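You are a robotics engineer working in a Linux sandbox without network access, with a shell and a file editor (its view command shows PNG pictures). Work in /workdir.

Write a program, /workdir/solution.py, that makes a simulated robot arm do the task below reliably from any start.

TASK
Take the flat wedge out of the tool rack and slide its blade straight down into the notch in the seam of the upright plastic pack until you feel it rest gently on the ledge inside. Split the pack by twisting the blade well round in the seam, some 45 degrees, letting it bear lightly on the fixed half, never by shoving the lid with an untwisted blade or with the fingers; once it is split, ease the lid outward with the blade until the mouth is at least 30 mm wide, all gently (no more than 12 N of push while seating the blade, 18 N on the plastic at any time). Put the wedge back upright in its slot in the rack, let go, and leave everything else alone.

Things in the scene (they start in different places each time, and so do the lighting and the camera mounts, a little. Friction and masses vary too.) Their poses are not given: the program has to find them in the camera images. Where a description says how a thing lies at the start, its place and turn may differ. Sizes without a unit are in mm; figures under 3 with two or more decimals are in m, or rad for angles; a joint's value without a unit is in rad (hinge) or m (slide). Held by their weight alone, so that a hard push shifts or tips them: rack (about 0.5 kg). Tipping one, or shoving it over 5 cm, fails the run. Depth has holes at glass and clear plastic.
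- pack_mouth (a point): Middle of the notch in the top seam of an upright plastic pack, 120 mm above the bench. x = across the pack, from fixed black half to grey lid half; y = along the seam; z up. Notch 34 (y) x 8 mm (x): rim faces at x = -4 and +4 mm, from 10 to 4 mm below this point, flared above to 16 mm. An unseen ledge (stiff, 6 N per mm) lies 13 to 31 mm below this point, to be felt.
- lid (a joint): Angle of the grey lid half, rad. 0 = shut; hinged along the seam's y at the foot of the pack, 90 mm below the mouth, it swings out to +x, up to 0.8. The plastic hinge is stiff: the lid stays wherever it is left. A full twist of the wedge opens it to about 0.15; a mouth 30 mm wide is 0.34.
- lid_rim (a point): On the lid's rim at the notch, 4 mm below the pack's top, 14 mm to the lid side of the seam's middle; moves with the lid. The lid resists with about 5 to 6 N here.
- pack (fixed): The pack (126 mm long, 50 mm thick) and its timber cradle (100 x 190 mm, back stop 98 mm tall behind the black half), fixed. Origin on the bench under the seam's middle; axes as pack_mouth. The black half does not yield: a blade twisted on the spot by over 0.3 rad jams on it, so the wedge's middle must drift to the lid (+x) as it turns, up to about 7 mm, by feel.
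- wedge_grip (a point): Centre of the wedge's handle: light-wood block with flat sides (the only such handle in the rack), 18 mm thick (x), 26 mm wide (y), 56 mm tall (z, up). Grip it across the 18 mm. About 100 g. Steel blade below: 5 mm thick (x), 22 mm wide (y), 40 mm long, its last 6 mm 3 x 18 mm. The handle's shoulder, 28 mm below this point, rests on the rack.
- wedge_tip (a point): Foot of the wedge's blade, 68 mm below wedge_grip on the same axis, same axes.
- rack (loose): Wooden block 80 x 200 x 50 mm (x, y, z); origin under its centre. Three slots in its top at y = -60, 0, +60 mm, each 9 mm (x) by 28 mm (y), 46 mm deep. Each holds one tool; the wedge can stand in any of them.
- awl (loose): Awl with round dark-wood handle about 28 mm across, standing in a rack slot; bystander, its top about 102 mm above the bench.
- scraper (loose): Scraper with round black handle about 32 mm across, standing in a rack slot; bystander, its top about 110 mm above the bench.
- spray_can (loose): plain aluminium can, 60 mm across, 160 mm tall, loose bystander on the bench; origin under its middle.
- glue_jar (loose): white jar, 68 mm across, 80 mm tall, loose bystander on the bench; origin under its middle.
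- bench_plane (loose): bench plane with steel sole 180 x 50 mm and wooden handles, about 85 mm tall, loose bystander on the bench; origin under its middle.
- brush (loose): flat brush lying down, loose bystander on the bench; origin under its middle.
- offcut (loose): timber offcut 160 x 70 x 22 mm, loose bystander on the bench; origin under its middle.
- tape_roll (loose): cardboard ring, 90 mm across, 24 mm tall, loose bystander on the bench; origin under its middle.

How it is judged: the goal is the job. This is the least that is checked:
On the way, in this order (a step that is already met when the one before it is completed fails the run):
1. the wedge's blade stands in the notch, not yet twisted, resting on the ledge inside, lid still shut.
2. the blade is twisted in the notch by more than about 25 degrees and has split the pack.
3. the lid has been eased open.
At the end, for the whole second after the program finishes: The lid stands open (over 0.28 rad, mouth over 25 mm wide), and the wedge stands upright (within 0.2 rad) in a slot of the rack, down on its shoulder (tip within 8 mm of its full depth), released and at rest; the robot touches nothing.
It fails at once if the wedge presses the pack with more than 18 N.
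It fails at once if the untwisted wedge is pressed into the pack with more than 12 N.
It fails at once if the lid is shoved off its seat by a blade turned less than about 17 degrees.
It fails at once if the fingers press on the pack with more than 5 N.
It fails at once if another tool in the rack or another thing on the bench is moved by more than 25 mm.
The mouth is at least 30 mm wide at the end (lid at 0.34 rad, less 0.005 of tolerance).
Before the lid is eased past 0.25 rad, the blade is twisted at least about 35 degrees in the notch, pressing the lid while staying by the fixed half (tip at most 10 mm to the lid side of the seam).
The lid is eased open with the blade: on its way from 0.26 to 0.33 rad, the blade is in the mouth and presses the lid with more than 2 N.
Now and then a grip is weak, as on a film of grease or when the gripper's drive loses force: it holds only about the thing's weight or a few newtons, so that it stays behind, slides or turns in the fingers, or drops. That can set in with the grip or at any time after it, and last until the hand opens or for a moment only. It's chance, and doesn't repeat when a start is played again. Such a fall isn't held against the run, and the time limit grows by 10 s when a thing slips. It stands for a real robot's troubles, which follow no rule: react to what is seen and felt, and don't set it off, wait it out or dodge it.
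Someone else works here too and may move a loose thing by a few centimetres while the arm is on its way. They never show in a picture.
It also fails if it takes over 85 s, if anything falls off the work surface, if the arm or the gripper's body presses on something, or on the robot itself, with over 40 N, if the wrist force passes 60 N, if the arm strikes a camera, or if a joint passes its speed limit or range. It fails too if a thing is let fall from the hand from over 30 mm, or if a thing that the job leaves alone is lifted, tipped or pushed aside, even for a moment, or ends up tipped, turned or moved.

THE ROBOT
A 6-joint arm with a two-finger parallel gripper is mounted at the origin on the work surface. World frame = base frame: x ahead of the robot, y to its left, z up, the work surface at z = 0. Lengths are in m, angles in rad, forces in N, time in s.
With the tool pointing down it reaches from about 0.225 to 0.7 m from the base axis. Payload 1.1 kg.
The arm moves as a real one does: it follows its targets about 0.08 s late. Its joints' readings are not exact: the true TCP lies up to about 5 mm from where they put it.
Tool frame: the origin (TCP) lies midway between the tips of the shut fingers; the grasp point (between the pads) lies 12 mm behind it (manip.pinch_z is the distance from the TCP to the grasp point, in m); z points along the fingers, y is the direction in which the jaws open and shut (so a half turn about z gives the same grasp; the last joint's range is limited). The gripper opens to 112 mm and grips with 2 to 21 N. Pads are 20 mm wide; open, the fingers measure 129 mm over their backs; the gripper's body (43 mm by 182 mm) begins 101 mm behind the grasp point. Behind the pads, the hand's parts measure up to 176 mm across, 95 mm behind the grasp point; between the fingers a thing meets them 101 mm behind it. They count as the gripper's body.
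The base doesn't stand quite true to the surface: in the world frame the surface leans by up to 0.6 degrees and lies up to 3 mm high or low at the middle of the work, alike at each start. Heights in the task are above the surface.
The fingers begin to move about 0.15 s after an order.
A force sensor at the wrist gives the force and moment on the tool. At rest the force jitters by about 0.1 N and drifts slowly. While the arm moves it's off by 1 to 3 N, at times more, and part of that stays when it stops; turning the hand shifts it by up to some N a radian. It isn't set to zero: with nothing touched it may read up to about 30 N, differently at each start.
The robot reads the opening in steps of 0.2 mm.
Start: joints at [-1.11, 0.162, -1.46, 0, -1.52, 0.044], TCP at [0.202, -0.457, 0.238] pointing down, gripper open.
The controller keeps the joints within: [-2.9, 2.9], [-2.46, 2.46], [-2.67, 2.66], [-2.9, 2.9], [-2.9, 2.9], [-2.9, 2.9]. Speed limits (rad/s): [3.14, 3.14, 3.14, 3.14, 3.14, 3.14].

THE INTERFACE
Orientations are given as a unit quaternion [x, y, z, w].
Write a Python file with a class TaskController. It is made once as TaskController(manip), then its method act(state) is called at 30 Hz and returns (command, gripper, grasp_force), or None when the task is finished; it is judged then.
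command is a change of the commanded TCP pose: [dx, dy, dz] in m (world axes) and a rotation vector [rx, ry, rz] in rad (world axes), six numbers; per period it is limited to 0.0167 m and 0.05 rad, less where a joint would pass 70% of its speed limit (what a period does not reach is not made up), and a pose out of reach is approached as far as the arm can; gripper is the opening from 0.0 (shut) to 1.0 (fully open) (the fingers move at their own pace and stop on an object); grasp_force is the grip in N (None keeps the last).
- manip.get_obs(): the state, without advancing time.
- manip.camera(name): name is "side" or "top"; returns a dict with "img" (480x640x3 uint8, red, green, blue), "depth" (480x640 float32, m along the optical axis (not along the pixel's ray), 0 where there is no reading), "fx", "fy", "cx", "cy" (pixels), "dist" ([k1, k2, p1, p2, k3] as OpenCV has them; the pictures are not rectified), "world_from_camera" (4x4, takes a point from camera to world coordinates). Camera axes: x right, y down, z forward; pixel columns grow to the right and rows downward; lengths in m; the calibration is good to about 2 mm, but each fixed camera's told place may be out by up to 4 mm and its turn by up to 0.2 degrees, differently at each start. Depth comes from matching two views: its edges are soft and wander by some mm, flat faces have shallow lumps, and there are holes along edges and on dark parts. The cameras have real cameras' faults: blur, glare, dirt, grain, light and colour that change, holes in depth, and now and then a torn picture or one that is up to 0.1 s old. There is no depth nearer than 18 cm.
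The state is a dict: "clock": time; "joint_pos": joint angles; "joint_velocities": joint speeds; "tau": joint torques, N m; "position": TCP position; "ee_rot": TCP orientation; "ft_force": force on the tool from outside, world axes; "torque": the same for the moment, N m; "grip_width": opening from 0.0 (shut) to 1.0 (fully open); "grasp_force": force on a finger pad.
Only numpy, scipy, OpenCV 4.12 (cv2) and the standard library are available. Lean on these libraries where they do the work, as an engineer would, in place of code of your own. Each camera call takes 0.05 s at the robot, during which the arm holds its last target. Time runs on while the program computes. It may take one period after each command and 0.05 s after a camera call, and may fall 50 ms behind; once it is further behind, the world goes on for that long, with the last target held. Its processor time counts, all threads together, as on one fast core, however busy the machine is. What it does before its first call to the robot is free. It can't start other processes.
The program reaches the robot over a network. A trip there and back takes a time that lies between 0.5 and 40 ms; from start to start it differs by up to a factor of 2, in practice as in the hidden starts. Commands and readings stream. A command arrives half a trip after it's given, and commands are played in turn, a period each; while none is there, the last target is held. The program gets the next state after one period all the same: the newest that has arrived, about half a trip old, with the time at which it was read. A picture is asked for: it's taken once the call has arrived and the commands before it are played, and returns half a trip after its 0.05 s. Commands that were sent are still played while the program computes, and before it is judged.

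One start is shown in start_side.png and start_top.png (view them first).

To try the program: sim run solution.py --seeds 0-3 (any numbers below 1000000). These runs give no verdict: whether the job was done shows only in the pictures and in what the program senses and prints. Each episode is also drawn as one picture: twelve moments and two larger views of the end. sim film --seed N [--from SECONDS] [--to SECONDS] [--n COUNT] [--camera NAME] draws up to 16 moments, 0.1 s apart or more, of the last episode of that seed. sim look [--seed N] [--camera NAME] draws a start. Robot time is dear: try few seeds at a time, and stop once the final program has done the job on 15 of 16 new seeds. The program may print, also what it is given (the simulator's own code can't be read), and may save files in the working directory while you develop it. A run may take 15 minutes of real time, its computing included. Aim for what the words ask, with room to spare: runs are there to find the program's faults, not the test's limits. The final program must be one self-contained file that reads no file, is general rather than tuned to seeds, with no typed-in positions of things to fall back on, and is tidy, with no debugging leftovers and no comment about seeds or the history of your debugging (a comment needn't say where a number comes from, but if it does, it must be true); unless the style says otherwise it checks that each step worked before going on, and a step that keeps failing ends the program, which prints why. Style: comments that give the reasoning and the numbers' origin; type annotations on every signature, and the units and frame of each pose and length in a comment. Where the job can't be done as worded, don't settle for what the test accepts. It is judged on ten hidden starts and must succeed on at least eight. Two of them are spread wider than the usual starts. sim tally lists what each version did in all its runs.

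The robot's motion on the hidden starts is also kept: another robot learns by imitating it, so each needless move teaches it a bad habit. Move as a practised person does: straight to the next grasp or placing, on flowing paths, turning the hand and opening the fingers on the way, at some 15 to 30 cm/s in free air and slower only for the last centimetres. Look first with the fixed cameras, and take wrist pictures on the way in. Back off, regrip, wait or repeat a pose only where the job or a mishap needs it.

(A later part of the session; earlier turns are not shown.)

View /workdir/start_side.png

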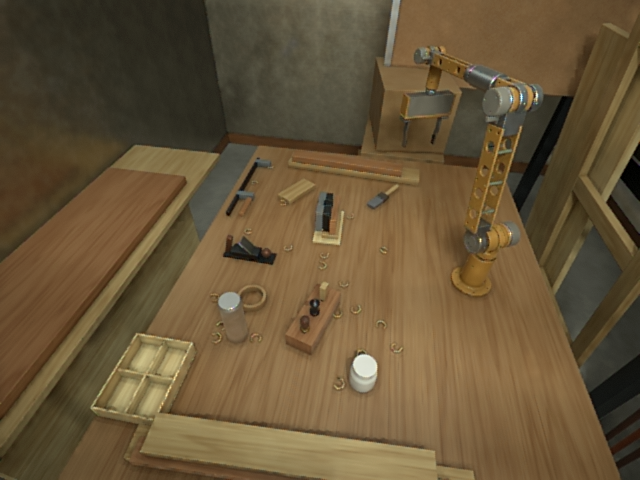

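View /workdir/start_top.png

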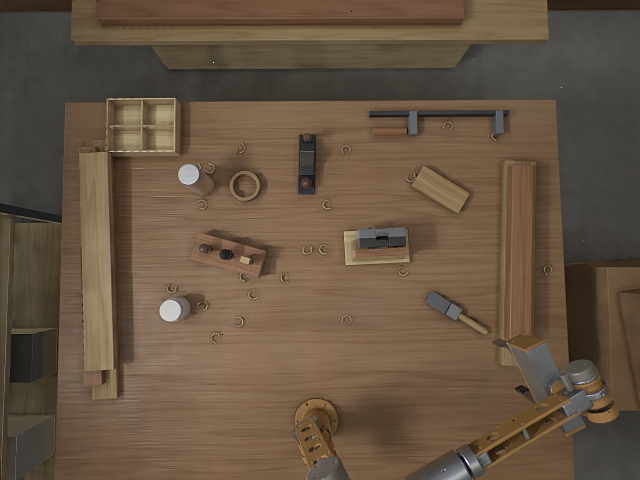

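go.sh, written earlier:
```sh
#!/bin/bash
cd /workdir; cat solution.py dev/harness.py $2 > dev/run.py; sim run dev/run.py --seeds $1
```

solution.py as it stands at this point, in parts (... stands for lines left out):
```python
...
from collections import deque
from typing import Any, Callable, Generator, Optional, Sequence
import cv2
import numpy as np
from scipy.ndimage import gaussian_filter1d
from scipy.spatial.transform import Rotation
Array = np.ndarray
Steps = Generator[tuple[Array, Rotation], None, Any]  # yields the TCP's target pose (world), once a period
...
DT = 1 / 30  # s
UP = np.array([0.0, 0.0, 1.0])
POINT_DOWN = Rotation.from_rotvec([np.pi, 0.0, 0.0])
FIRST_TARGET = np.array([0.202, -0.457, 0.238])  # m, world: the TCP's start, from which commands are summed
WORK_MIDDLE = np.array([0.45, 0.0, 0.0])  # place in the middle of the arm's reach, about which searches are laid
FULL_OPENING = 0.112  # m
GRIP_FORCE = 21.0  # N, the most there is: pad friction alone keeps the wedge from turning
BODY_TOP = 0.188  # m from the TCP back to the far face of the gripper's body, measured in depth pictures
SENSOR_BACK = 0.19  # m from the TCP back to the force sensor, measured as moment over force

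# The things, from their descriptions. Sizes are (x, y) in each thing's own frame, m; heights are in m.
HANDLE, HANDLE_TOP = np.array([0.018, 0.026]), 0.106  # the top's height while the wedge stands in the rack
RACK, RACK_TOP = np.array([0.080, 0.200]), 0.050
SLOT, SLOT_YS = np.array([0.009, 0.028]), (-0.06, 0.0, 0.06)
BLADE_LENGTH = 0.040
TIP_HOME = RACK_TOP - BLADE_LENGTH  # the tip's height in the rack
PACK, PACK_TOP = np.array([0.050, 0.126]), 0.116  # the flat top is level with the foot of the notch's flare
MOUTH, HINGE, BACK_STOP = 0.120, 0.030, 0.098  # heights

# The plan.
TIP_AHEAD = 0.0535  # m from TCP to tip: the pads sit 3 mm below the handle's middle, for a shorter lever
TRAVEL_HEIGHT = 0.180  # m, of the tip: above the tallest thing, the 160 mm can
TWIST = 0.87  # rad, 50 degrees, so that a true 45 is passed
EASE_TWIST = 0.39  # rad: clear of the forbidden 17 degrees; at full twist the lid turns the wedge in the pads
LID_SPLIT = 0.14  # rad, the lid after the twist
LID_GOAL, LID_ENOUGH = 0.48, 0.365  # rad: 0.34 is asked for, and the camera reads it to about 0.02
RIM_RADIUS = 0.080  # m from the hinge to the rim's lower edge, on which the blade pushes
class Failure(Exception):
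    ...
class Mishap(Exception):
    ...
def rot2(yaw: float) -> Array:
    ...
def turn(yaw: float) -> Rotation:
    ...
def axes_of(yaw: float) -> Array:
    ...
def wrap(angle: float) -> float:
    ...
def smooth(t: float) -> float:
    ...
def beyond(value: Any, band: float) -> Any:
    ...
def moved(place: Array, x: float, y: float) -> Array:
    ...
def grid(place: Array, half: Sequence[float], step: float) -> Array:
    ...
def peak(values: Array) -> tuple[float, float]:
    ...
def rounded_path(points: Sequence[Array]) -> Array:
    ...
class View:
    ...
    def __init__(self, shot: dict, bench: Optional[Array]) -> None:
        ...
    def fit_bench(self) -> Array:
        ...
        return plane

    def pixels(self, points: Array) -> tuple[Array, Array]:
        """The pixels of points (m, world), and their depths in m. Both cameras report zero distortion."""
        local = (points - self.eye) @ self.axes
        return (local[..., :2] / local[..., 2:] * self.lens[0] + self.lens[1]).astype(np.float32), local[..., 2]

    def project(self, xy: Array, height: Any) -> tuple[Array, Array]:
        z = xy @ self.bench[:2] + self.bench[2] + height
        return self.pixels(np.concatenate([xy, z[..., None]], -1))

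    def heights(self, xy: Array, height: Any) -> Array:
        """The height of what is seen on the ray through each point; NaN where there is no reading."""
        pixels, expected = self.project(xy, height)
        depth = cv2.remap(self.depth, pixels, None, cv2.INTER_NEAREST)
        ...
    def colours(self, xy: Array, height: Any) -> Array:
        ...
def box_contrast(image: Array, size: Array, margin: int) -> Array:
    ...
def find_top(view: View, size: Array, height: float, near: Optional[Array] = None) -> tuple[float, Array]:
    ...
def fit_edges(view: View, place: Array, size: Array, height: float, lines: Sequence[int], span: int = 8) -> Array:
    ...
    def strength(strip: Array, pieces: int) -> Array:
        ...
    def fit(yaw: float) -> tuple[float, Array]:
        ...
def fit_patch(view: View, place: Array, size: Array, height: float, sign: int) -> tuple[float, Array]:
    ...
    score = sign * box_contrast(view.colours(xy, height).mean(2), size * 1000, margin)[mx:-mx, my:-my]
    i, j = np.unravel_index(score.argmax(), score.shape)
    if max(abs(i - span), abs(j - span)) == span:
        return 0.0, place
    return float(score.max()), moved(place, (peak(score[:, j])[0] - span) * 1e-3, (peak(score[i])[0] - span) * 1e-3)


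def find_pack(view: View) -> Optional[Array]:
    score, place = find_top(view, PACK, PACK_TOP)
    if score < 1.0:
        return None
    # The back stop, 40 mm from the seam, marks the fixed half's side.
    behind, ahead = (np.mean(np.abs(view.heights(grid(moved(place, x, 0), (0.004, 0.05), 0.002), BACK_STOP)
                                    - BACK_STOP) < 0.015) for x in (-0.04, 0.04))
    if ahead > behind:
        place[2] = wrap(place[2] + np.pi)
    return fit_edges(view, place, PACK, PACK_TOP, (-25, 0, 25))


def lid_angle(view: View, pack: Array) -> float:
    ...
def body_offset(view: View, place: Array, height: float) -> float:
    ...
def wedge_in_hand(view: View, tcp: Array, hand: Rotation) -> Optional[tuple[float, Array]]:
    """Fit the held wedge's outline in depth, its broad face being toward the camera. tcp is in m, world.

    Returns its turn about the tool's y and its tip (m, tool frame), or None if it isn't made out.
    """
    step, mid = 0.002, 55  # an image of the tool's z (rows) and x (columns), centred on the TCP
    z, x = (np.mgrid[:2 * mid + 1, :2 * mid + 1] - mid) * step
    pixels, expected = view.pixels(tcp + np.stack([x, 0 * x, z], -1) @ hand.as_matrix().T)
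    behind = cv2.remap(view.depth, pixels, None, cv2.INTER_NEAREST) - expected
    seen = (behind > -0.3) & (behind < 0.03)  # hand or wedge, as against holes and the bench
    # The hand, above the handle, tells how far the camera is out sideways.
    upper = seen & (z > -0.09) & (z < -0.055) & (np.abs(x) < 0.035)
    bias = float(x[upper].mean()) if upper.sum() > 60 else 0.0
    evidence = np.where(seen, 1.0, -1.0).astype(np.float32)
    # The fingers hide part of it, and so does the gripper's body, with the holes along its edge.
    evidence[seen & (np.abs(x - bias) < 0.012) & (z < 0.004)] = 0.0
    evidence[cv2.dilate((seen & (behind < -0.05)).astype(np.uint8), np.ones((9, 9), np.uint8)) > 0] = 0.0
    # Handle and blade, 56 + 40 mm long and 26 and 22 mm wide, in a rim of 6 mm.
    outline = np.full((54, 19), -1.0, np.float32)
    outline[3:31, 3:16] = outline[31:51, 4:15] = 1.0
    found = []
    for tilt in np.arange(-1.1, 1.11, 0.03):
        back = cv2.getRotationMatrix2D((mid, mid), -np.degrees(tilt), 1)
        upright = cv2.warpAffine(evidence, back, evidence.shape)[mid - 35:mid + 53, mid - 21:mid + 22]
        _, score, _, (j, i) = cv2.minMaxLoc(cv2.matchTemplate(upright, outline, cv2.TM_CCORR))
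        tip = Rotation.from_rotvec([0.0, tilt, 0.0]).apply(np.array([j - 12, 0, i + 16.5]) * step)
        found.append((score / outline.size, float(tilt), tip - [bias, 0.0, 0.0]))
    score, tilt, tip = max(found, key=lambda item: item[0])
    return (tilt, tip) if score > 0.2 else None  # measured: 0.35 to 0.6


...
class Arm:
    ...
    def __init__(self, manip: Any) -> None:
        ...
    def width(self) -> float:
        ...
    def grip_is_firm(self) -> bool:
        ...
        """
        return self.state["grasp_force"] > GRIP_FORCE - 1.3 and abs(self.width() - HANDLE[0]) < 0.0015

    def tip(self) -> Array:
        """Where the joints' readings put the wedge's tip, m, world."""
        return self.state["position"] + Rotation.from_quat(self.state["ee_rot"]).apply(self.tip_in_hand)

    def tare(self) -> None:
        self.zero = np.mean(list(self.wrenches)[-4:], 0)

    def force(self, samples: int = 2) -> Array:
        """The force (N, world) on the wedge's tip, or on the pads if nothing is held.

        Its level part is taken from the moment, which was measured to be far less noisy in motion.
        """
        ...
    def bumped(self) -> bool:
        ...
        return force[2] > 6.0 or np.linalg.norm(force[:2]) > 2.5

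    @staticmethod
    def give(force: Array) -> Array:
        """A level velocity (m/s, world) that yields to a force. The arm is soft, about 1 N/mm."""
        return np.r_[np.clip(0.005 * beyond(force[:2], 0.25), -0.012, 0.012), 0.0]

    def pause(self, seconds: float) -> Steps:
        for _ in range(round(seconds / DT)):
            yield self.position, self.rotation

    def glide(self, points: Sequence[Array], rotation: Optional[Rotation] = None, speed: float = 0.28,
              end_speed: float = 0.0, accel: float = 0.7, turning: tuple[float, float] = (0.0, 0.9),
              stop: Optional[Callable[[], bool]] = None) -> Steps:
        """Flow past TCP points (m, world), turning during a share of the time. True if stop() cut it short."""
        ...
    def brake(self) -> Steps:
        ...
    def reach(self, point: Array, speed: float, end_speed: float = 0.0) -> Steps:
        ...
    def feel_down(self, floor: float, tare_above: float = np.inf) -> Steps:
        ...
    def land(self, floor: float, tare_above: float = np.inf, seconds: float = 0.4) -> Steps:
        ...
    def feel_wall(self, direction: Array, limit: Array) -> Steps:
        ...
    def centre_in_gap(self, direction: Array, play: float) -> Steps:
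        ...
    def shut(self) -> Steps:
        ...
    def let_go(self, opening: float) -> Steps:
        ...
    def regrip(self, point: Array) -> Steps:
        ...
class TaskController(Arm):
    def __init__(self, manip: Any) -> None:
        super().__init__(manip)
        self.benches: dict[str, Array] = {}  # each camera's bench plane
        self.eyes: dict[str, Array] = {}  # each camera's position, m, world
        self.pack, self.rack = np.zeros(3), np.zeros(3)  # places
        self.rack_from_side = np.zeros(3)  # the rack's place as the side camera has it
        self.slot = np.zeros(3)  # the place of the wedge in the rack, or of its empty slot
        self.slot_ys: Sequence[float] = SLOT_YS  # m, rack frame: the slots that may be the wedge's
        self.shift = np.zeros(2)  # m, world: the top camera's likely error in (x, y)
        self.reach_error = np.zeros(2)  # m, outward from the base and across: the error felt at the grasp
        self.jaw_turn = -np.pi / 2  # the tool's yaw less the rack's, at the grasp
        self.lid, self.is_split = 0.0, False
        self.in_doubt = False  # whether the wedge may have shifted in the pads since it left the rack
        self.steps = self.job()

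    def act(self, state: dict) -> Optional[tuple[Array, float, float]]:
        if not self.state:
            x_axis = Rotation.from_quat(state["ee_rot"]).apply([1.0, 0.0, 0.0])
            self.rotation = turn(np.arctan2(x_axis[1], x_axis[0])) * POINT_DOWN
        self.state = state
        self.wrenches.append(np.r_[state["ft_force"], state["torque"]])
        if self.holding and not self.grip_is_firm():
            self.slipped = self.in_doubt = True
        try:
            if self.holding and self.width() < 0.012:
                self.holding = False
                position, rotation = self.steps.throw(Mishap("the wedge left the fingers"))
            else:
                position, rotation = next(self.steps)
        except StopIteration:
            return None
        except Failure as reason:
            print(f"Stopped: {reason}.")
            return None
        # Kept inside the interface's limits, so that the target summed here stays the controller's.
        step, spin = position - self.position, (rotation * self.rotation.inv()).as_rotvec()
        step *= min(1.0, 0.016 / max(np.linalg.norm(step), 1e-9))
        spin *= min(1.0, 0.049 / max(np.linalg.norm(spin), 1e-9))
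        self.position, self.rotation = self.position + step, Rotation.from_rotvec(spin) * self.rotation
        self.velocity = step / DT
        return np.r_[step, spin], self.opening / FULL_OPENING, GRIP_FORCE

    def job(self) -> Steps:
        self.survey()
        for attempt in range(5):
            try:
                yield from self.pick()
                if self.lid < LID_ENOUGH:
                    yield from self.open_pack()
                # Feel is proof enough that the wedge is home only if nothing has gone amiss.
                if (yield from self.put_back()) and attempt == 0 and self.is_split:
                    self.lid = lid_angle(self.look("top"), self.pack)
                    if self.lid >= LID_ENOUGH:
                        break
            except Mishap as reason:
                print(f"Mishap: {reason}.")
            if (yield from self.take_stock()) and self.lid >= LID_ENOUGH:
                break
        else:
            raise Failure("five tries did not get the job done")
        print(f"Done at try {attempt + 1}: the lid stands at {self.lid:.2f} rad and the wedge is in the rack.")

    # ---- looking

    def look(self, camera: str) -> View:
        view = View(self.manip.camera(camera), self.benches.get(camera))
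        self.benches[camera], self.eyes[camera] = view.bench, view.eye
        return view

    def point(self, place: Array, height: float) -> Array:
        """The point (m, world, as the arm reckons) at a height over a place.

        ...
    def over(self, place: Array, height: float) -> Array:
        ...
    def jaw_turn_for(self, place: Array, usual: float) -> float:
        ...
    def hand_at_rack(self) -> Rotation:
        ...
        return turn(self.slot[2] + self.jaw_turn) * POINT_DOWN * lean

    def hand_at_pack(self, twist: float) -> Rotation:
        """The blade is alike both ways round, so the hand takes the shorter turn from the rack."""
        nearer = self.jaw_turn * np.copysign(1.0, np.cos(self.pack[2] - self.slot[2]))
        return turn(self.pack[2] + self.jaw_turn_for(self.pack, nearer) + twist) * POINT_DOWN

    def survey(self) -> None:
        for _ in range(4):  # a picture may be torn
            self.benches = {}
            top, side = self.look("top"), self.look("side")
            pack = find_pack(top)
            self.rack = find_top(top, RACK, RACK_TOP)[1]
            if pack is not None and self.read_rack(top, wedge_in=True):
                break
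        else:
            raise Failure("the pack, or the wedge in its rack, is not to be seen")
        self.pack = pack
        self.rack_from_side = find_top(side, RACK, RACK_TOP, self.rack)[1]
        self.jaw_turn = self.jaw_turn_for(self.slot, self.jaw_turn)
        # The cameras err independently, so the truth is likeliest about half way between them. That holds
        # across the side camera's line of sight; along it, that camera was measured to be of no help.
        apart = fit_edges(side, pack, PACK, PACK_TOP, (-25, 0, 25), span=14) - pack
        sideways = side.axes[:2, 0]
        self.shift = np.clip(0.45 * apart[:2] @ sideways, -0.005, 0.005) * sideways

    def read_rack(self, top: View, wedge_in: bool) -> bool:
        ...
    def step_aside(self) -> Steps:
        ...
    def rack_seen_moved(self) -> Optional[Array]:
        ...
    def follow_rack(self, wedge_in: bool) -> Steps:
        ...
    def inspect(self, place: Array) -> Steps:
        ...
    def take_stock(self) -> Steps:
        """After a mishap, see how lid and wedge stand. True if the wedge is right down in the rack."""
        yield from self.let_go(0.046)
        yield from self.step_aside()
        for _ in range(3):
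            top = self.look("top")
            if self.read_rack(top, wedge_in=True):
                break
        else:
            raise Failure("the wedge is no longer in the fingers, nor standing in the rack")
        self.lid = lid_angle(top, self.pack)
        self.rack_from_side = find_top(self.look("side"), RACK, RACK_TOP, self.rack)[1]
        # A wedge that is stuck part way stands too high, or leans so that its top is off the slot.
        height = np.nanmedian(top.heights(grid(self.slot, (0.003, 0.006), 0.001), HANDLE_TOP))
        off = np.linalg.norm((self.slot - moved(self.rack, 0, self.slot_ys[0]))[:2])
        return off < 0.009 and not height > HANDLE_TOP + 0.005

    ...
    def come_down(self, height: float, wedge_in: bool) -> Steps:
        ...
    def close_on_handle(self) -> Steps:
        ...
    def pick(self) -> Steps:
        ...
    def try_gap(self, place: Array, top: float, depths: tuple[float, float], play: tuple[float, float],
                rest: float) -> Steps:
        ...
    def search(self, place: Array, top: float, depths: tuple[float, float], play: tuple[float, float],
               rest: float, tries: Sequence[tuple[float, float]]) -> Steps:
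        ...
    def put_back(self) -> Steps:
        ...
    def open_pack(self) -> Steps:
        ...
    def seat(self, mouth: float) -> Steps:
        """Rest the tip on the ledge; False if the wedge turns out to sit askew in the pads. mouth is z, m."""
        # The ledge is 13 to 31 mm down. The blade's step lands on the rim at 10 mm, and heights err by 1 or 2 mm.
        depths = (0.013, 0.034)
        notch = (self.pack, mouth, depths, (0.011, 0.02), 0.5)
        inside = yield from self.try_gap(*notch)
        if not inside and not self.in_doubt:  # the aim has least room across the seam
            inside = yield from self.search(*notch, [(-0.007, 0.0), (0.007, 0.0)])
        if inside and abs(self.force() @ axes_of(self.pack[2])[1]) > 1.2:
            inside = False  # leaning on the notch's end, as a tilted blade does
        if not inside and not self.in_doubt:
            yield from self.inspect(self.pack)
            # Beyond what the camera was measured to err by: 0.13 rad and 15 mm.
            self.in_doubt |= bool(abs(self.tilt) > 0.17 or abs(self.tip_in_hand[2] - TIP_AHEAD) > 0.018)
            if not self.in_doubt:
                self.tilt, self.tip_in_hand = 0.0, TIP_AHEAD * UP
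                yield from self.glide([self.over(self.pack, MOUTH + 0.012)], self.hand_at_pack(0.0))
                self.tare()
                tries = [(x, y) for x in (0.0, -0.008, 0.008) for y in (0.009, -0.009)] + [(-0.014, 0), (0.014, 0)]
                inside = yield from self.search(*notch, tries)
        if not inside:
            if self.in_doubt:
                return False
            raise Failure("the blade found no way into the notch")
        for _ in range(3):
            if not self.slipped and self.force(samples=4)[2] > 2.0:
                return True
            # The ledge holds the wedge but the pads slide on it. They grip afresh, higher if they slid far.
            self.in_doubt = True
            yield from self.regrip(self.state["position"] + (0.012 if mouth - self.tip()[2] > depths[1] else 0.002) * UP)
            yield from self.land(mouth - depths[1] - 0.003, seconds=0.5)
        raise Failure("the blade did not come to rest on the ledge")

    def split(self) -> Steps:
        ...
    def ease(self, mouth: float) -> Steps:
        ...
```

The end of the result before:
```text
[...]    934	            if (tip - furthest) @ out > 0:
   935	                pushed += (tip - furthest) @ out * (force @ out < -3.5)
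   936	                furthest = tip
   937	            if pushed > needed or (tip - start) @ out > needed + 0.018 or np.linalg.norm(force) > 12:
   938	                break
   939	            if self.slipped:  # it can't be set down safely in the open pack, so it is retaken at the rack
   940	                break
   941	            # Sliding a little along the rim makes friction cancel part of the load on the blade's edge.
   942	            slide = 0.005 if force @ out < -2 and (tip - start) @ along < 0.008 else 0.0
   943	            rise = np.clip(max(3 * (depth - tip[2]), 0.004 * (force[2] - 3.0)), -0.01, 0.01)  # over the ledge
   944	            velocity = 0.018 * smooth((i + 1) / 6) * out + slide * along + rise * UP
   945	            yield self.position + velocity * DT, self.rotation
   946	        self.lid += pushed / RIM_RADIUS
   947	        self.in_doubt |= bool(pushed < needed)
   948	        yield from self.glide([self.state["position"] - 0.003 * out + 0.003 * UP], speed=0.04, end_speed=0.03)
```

```bash
cd /workdir && python3 - <<'E'
s=open('solution.py').read()
def rep(a,b):
    global s
    assert s.count(a)==1,(a,s.count(a))
    s=s.replace(a,b)
rep("""            yield from self.regrip(self.state["position"] + (0.012 if mouth - self.tip()[2] > depths[1] else 0.002) * UP)
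""","""            higher = 0.012 if mouth - self.tip()[2] > depths[1] else 0.002  # m
            yield from self.regrip(self.state["position"] + higher * UP)
""")
rep("# the flat top is level with the foot of the notch's flare","# the flat top's height is measured in depth pictures")
rep("# measured: 0.35 to 0.6","# a held wedge was measured to score about 0.5")
rep("""    def project(self, xy: Array, height: Any) -> tuple[Array, Array]:
""","""    def project(self, xy: Array, height: Any) -> tuple[Array, Array]:
        \"\"\"The same for points given by world (x, y) and height, m.\"\"\"
""")
rep("""    def pause(self, seconds: float) -> Steps:
""","""    def pause(self, seconds: float) -> Steps:
        \"\"\"Hold the target, so that the arm, which follows late, comes to rest.\"\"\"
""")
rep("""    def look(self, camera: str) -> View:
""","""    def look(self, camera: str) -> View:
        \"\"\"A new picture. The bench is fitted in a camera's first one only, so that later ones compare with it.\"\"\"
""")
rep("""    def survey(self) -> None:
""","""    def survey(self) -> None:
        \"\"\"Find the pack, the rack and the wedge before moving, while the arm hides none of them.\"\"\"
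""")
rep("""    def job(self) -> Steps:
""","""    def job(self) -> Steps:
        \"\"\"The whole task. After a mishap the wedge goes back to the rack, and what is left to do is tried again.\"\"\"
""")
rep("""    def act(self, state: dict) -> Optional[tuple[Array, float, float]]:
""","""    def act(self, state: dict) -> Optional[tuple[Array, float, float]]:
        \"\"\"Watch the grip, and turn the job's next target pose into a command (m and rad, world axes).\"\"\"
""")
rep("""    def tare(self) -> None:
""","""    def tare(self) -> None:
        \"\"\"The sensor's zero shifts with every move and turn, so it is taken afresh before each touch.\"\"\"
""")
rep("""def find_pack(view: View) -> Optional[Array]:
""","""def find_pack(view: View) -> Optional[Array]:
    \"\"\"The pack's place, its x toward the lid; None if it isn't seen.\"\"\"
""")
rep("        self.lid, self.is_split = 0.0, False\n","        self.lid, self.is_split = 0.0, False  # the lid's angle in rad, as last seen or felt\n")
rep("# the tool's yaw less the rack's, at the grasp","# rad: the tool's yaw less the rack's, at the grasp")
rep("""so that its top is off the slot.
""","""so that its top is off the slot
        # by more than the rack's own fit may be out, which was measured to be up to 5 mm.
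""")
open('solution.py','w').write(s)
E
awk 'length>120{print FILENAME": "FNR}' solution.py; python3 -m py_compile solution.py && cat dev/go.sh && sim run solution.py --seeds 100-103
```

```text
#!/bin/bash
cd /workdir; cat solution.py dev/harness.py $2 > dev/run.py; sim run dev/run.py --seeds $1
seed 100: ran (22.62 s)
  peaks (forces smoothed over 0.04 s; joint_speed as a share of its limit): {'wrist_N': 7.49, 'joint_speed': 0.4}
  printed:
    Done at try 1: the lid stands at 0.49 rad and the wedge is in the rack.
seed 101: ran (25.15 s, 0.06 s of it while the program computed)
  peaks (forces smoothed over 0.04 s; joint_speed as a share of its limit): {'wrist_N': 7.27, 'joint_speed': 0.41}
  printed:
    Done at try 1: the lid stands at 0.42 rad and the wedge is in the rack.
seed 102: ran (23.14 s)
  peaks (forces smoothed over 0.04 s; joint_speed as a share of its limit): {'wrist_N': 7.31, 'joint_speed': 0.41}
  printed:
    Done at try 1: the lid stands at 0.47 rad and the wedge is in the rack.
seed 103: ran (35.56 s, 0.05 s of it while the program computed)
  peaks (forces smoothed over 0.04 s; joint_speed as a share of its limit): {'wrist_N': 7.27, 'joint_speed': 0.43}
  printed:
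    Done at try 1: the lid stands at 0.46 rad and the wedge is in the rack.
seed 100 drawn, picture: /workdir/pics/film_57_100.png
seed 101 drawn, picture: /workdir/pics/film_57_101.png
seed 102 drawn, picture: /workdir/pics/film_57_102.png
seed 103 drawn, picture: /workdir/pics/film_57_103.png
4 run
```

View /workdir/pics/film_57_103.png

```bash
cd /workdir && sim tally | tail -20
```

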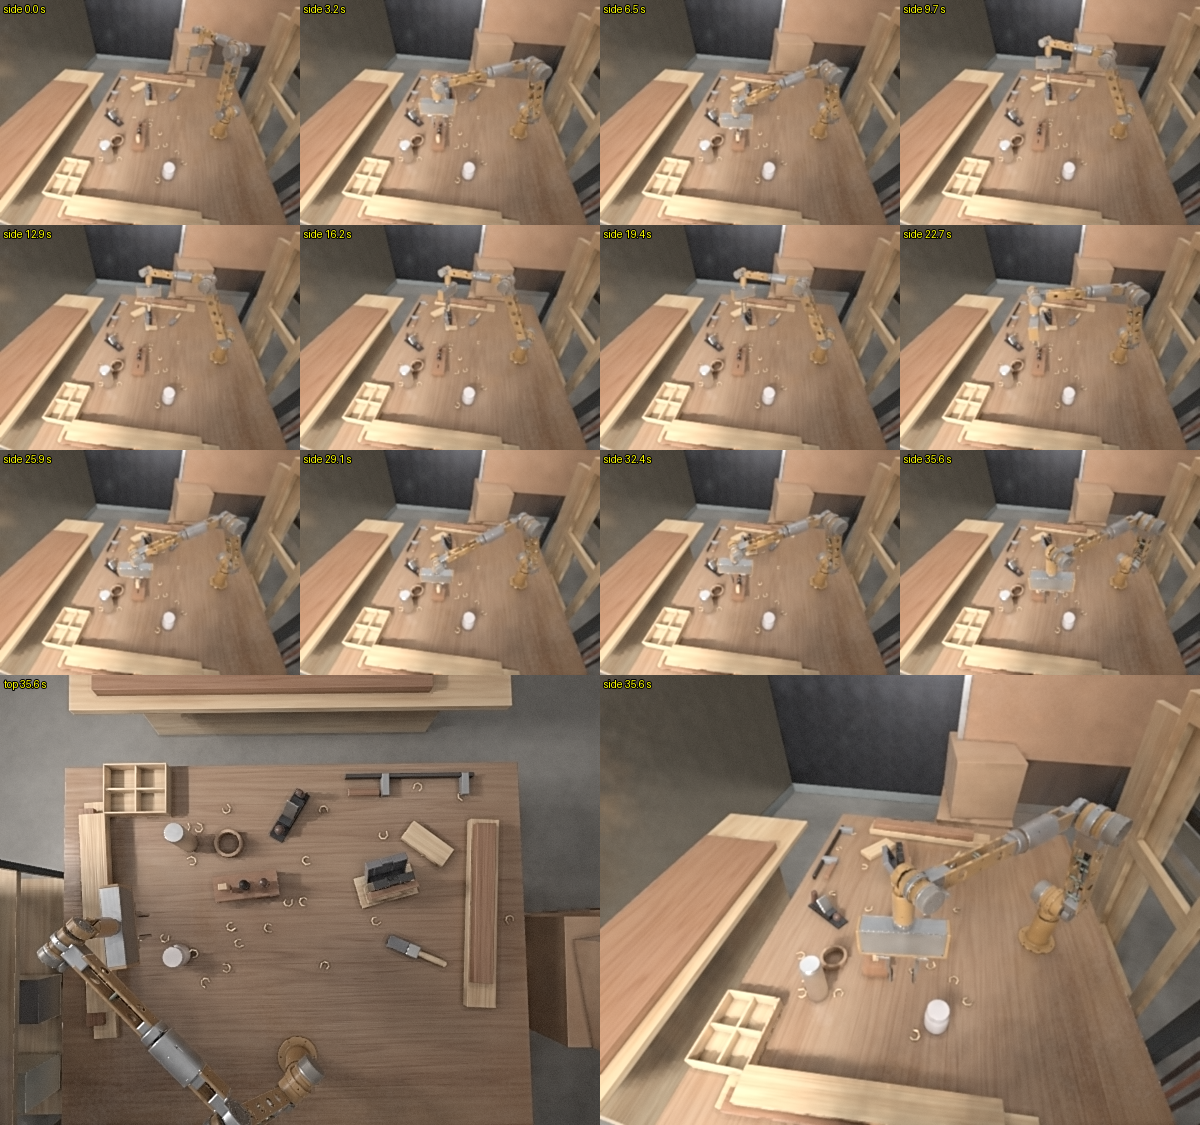

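```text
versions 1-5: 20 runs
version 6, dev/run.py: 4 runs, on seeds 5-8; peak wrist force 8 N, highest fall 0 mm, largest shift of a thing to be left alone 0 mm
version 7, dev/run.py: 1 runs, on seeds 9; peak wrist force 9 N, highest fall 0 mm, largest shift of a thing to be left alone 0 mm
version 8, dev/run.py: 1 runs, on seeds 10; peak wrist force 6 N, highest fall 1 mm, largest shift of a thing to be left alone 4 mm
version 9, dev/run.py: 1 runs, on seeds 11; peak wrist force 12 N, highest fall 78 mm, largest shift of a thing to be left alone 1 mm
version 10, dev/run.py: 1 runs, on seeds 4; peak wrist force 2 N, highest fall 0 mm, largest shift of a thing to be left alone 0 mm
version 11, dev/run.py: 1 runs, on seeds 11; peak wrist force 34 N, highest fall 0 mm, largest shift of a thing to be left alone 4 mm
version 12, dev/run.py: 1 runs, on seeds 12; peak wrist force 7 N, highest fall 1 mm, largest shift of a thing to be left alone 1 mm
version 13, dev/run.py: 6 runs, on seeds 20-25; peak wrist force 8 N, highest fall 0 mm, largest shift of a thing to be left alone 1 mm
version 14, dev/run.py: 5 runs, on seeds 8,21-24; peak wrist force 4 N, highest fall 0 mm, largest shift of a thing to be left alone 0 mm
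version 15, dev/run.py: 6 runs, on seeds 21,24,26-29; peak wrist force 8 N, highest fall 0 mm, largest shift of a thing to be left alone 1 mm
version 16, dev/run.py: 6 runs, on seeds 21,28,30-33; peak wrist force 8 N, highest fall 0 mm, largest shift of a thing to be left alone 0 mm
version 17, solution.py as it stands: 4 runs, on seeds 100-103; peak wrist force 8 N, highest fall 0 mm, largest shift of a thing to be left alone 0 mm
```

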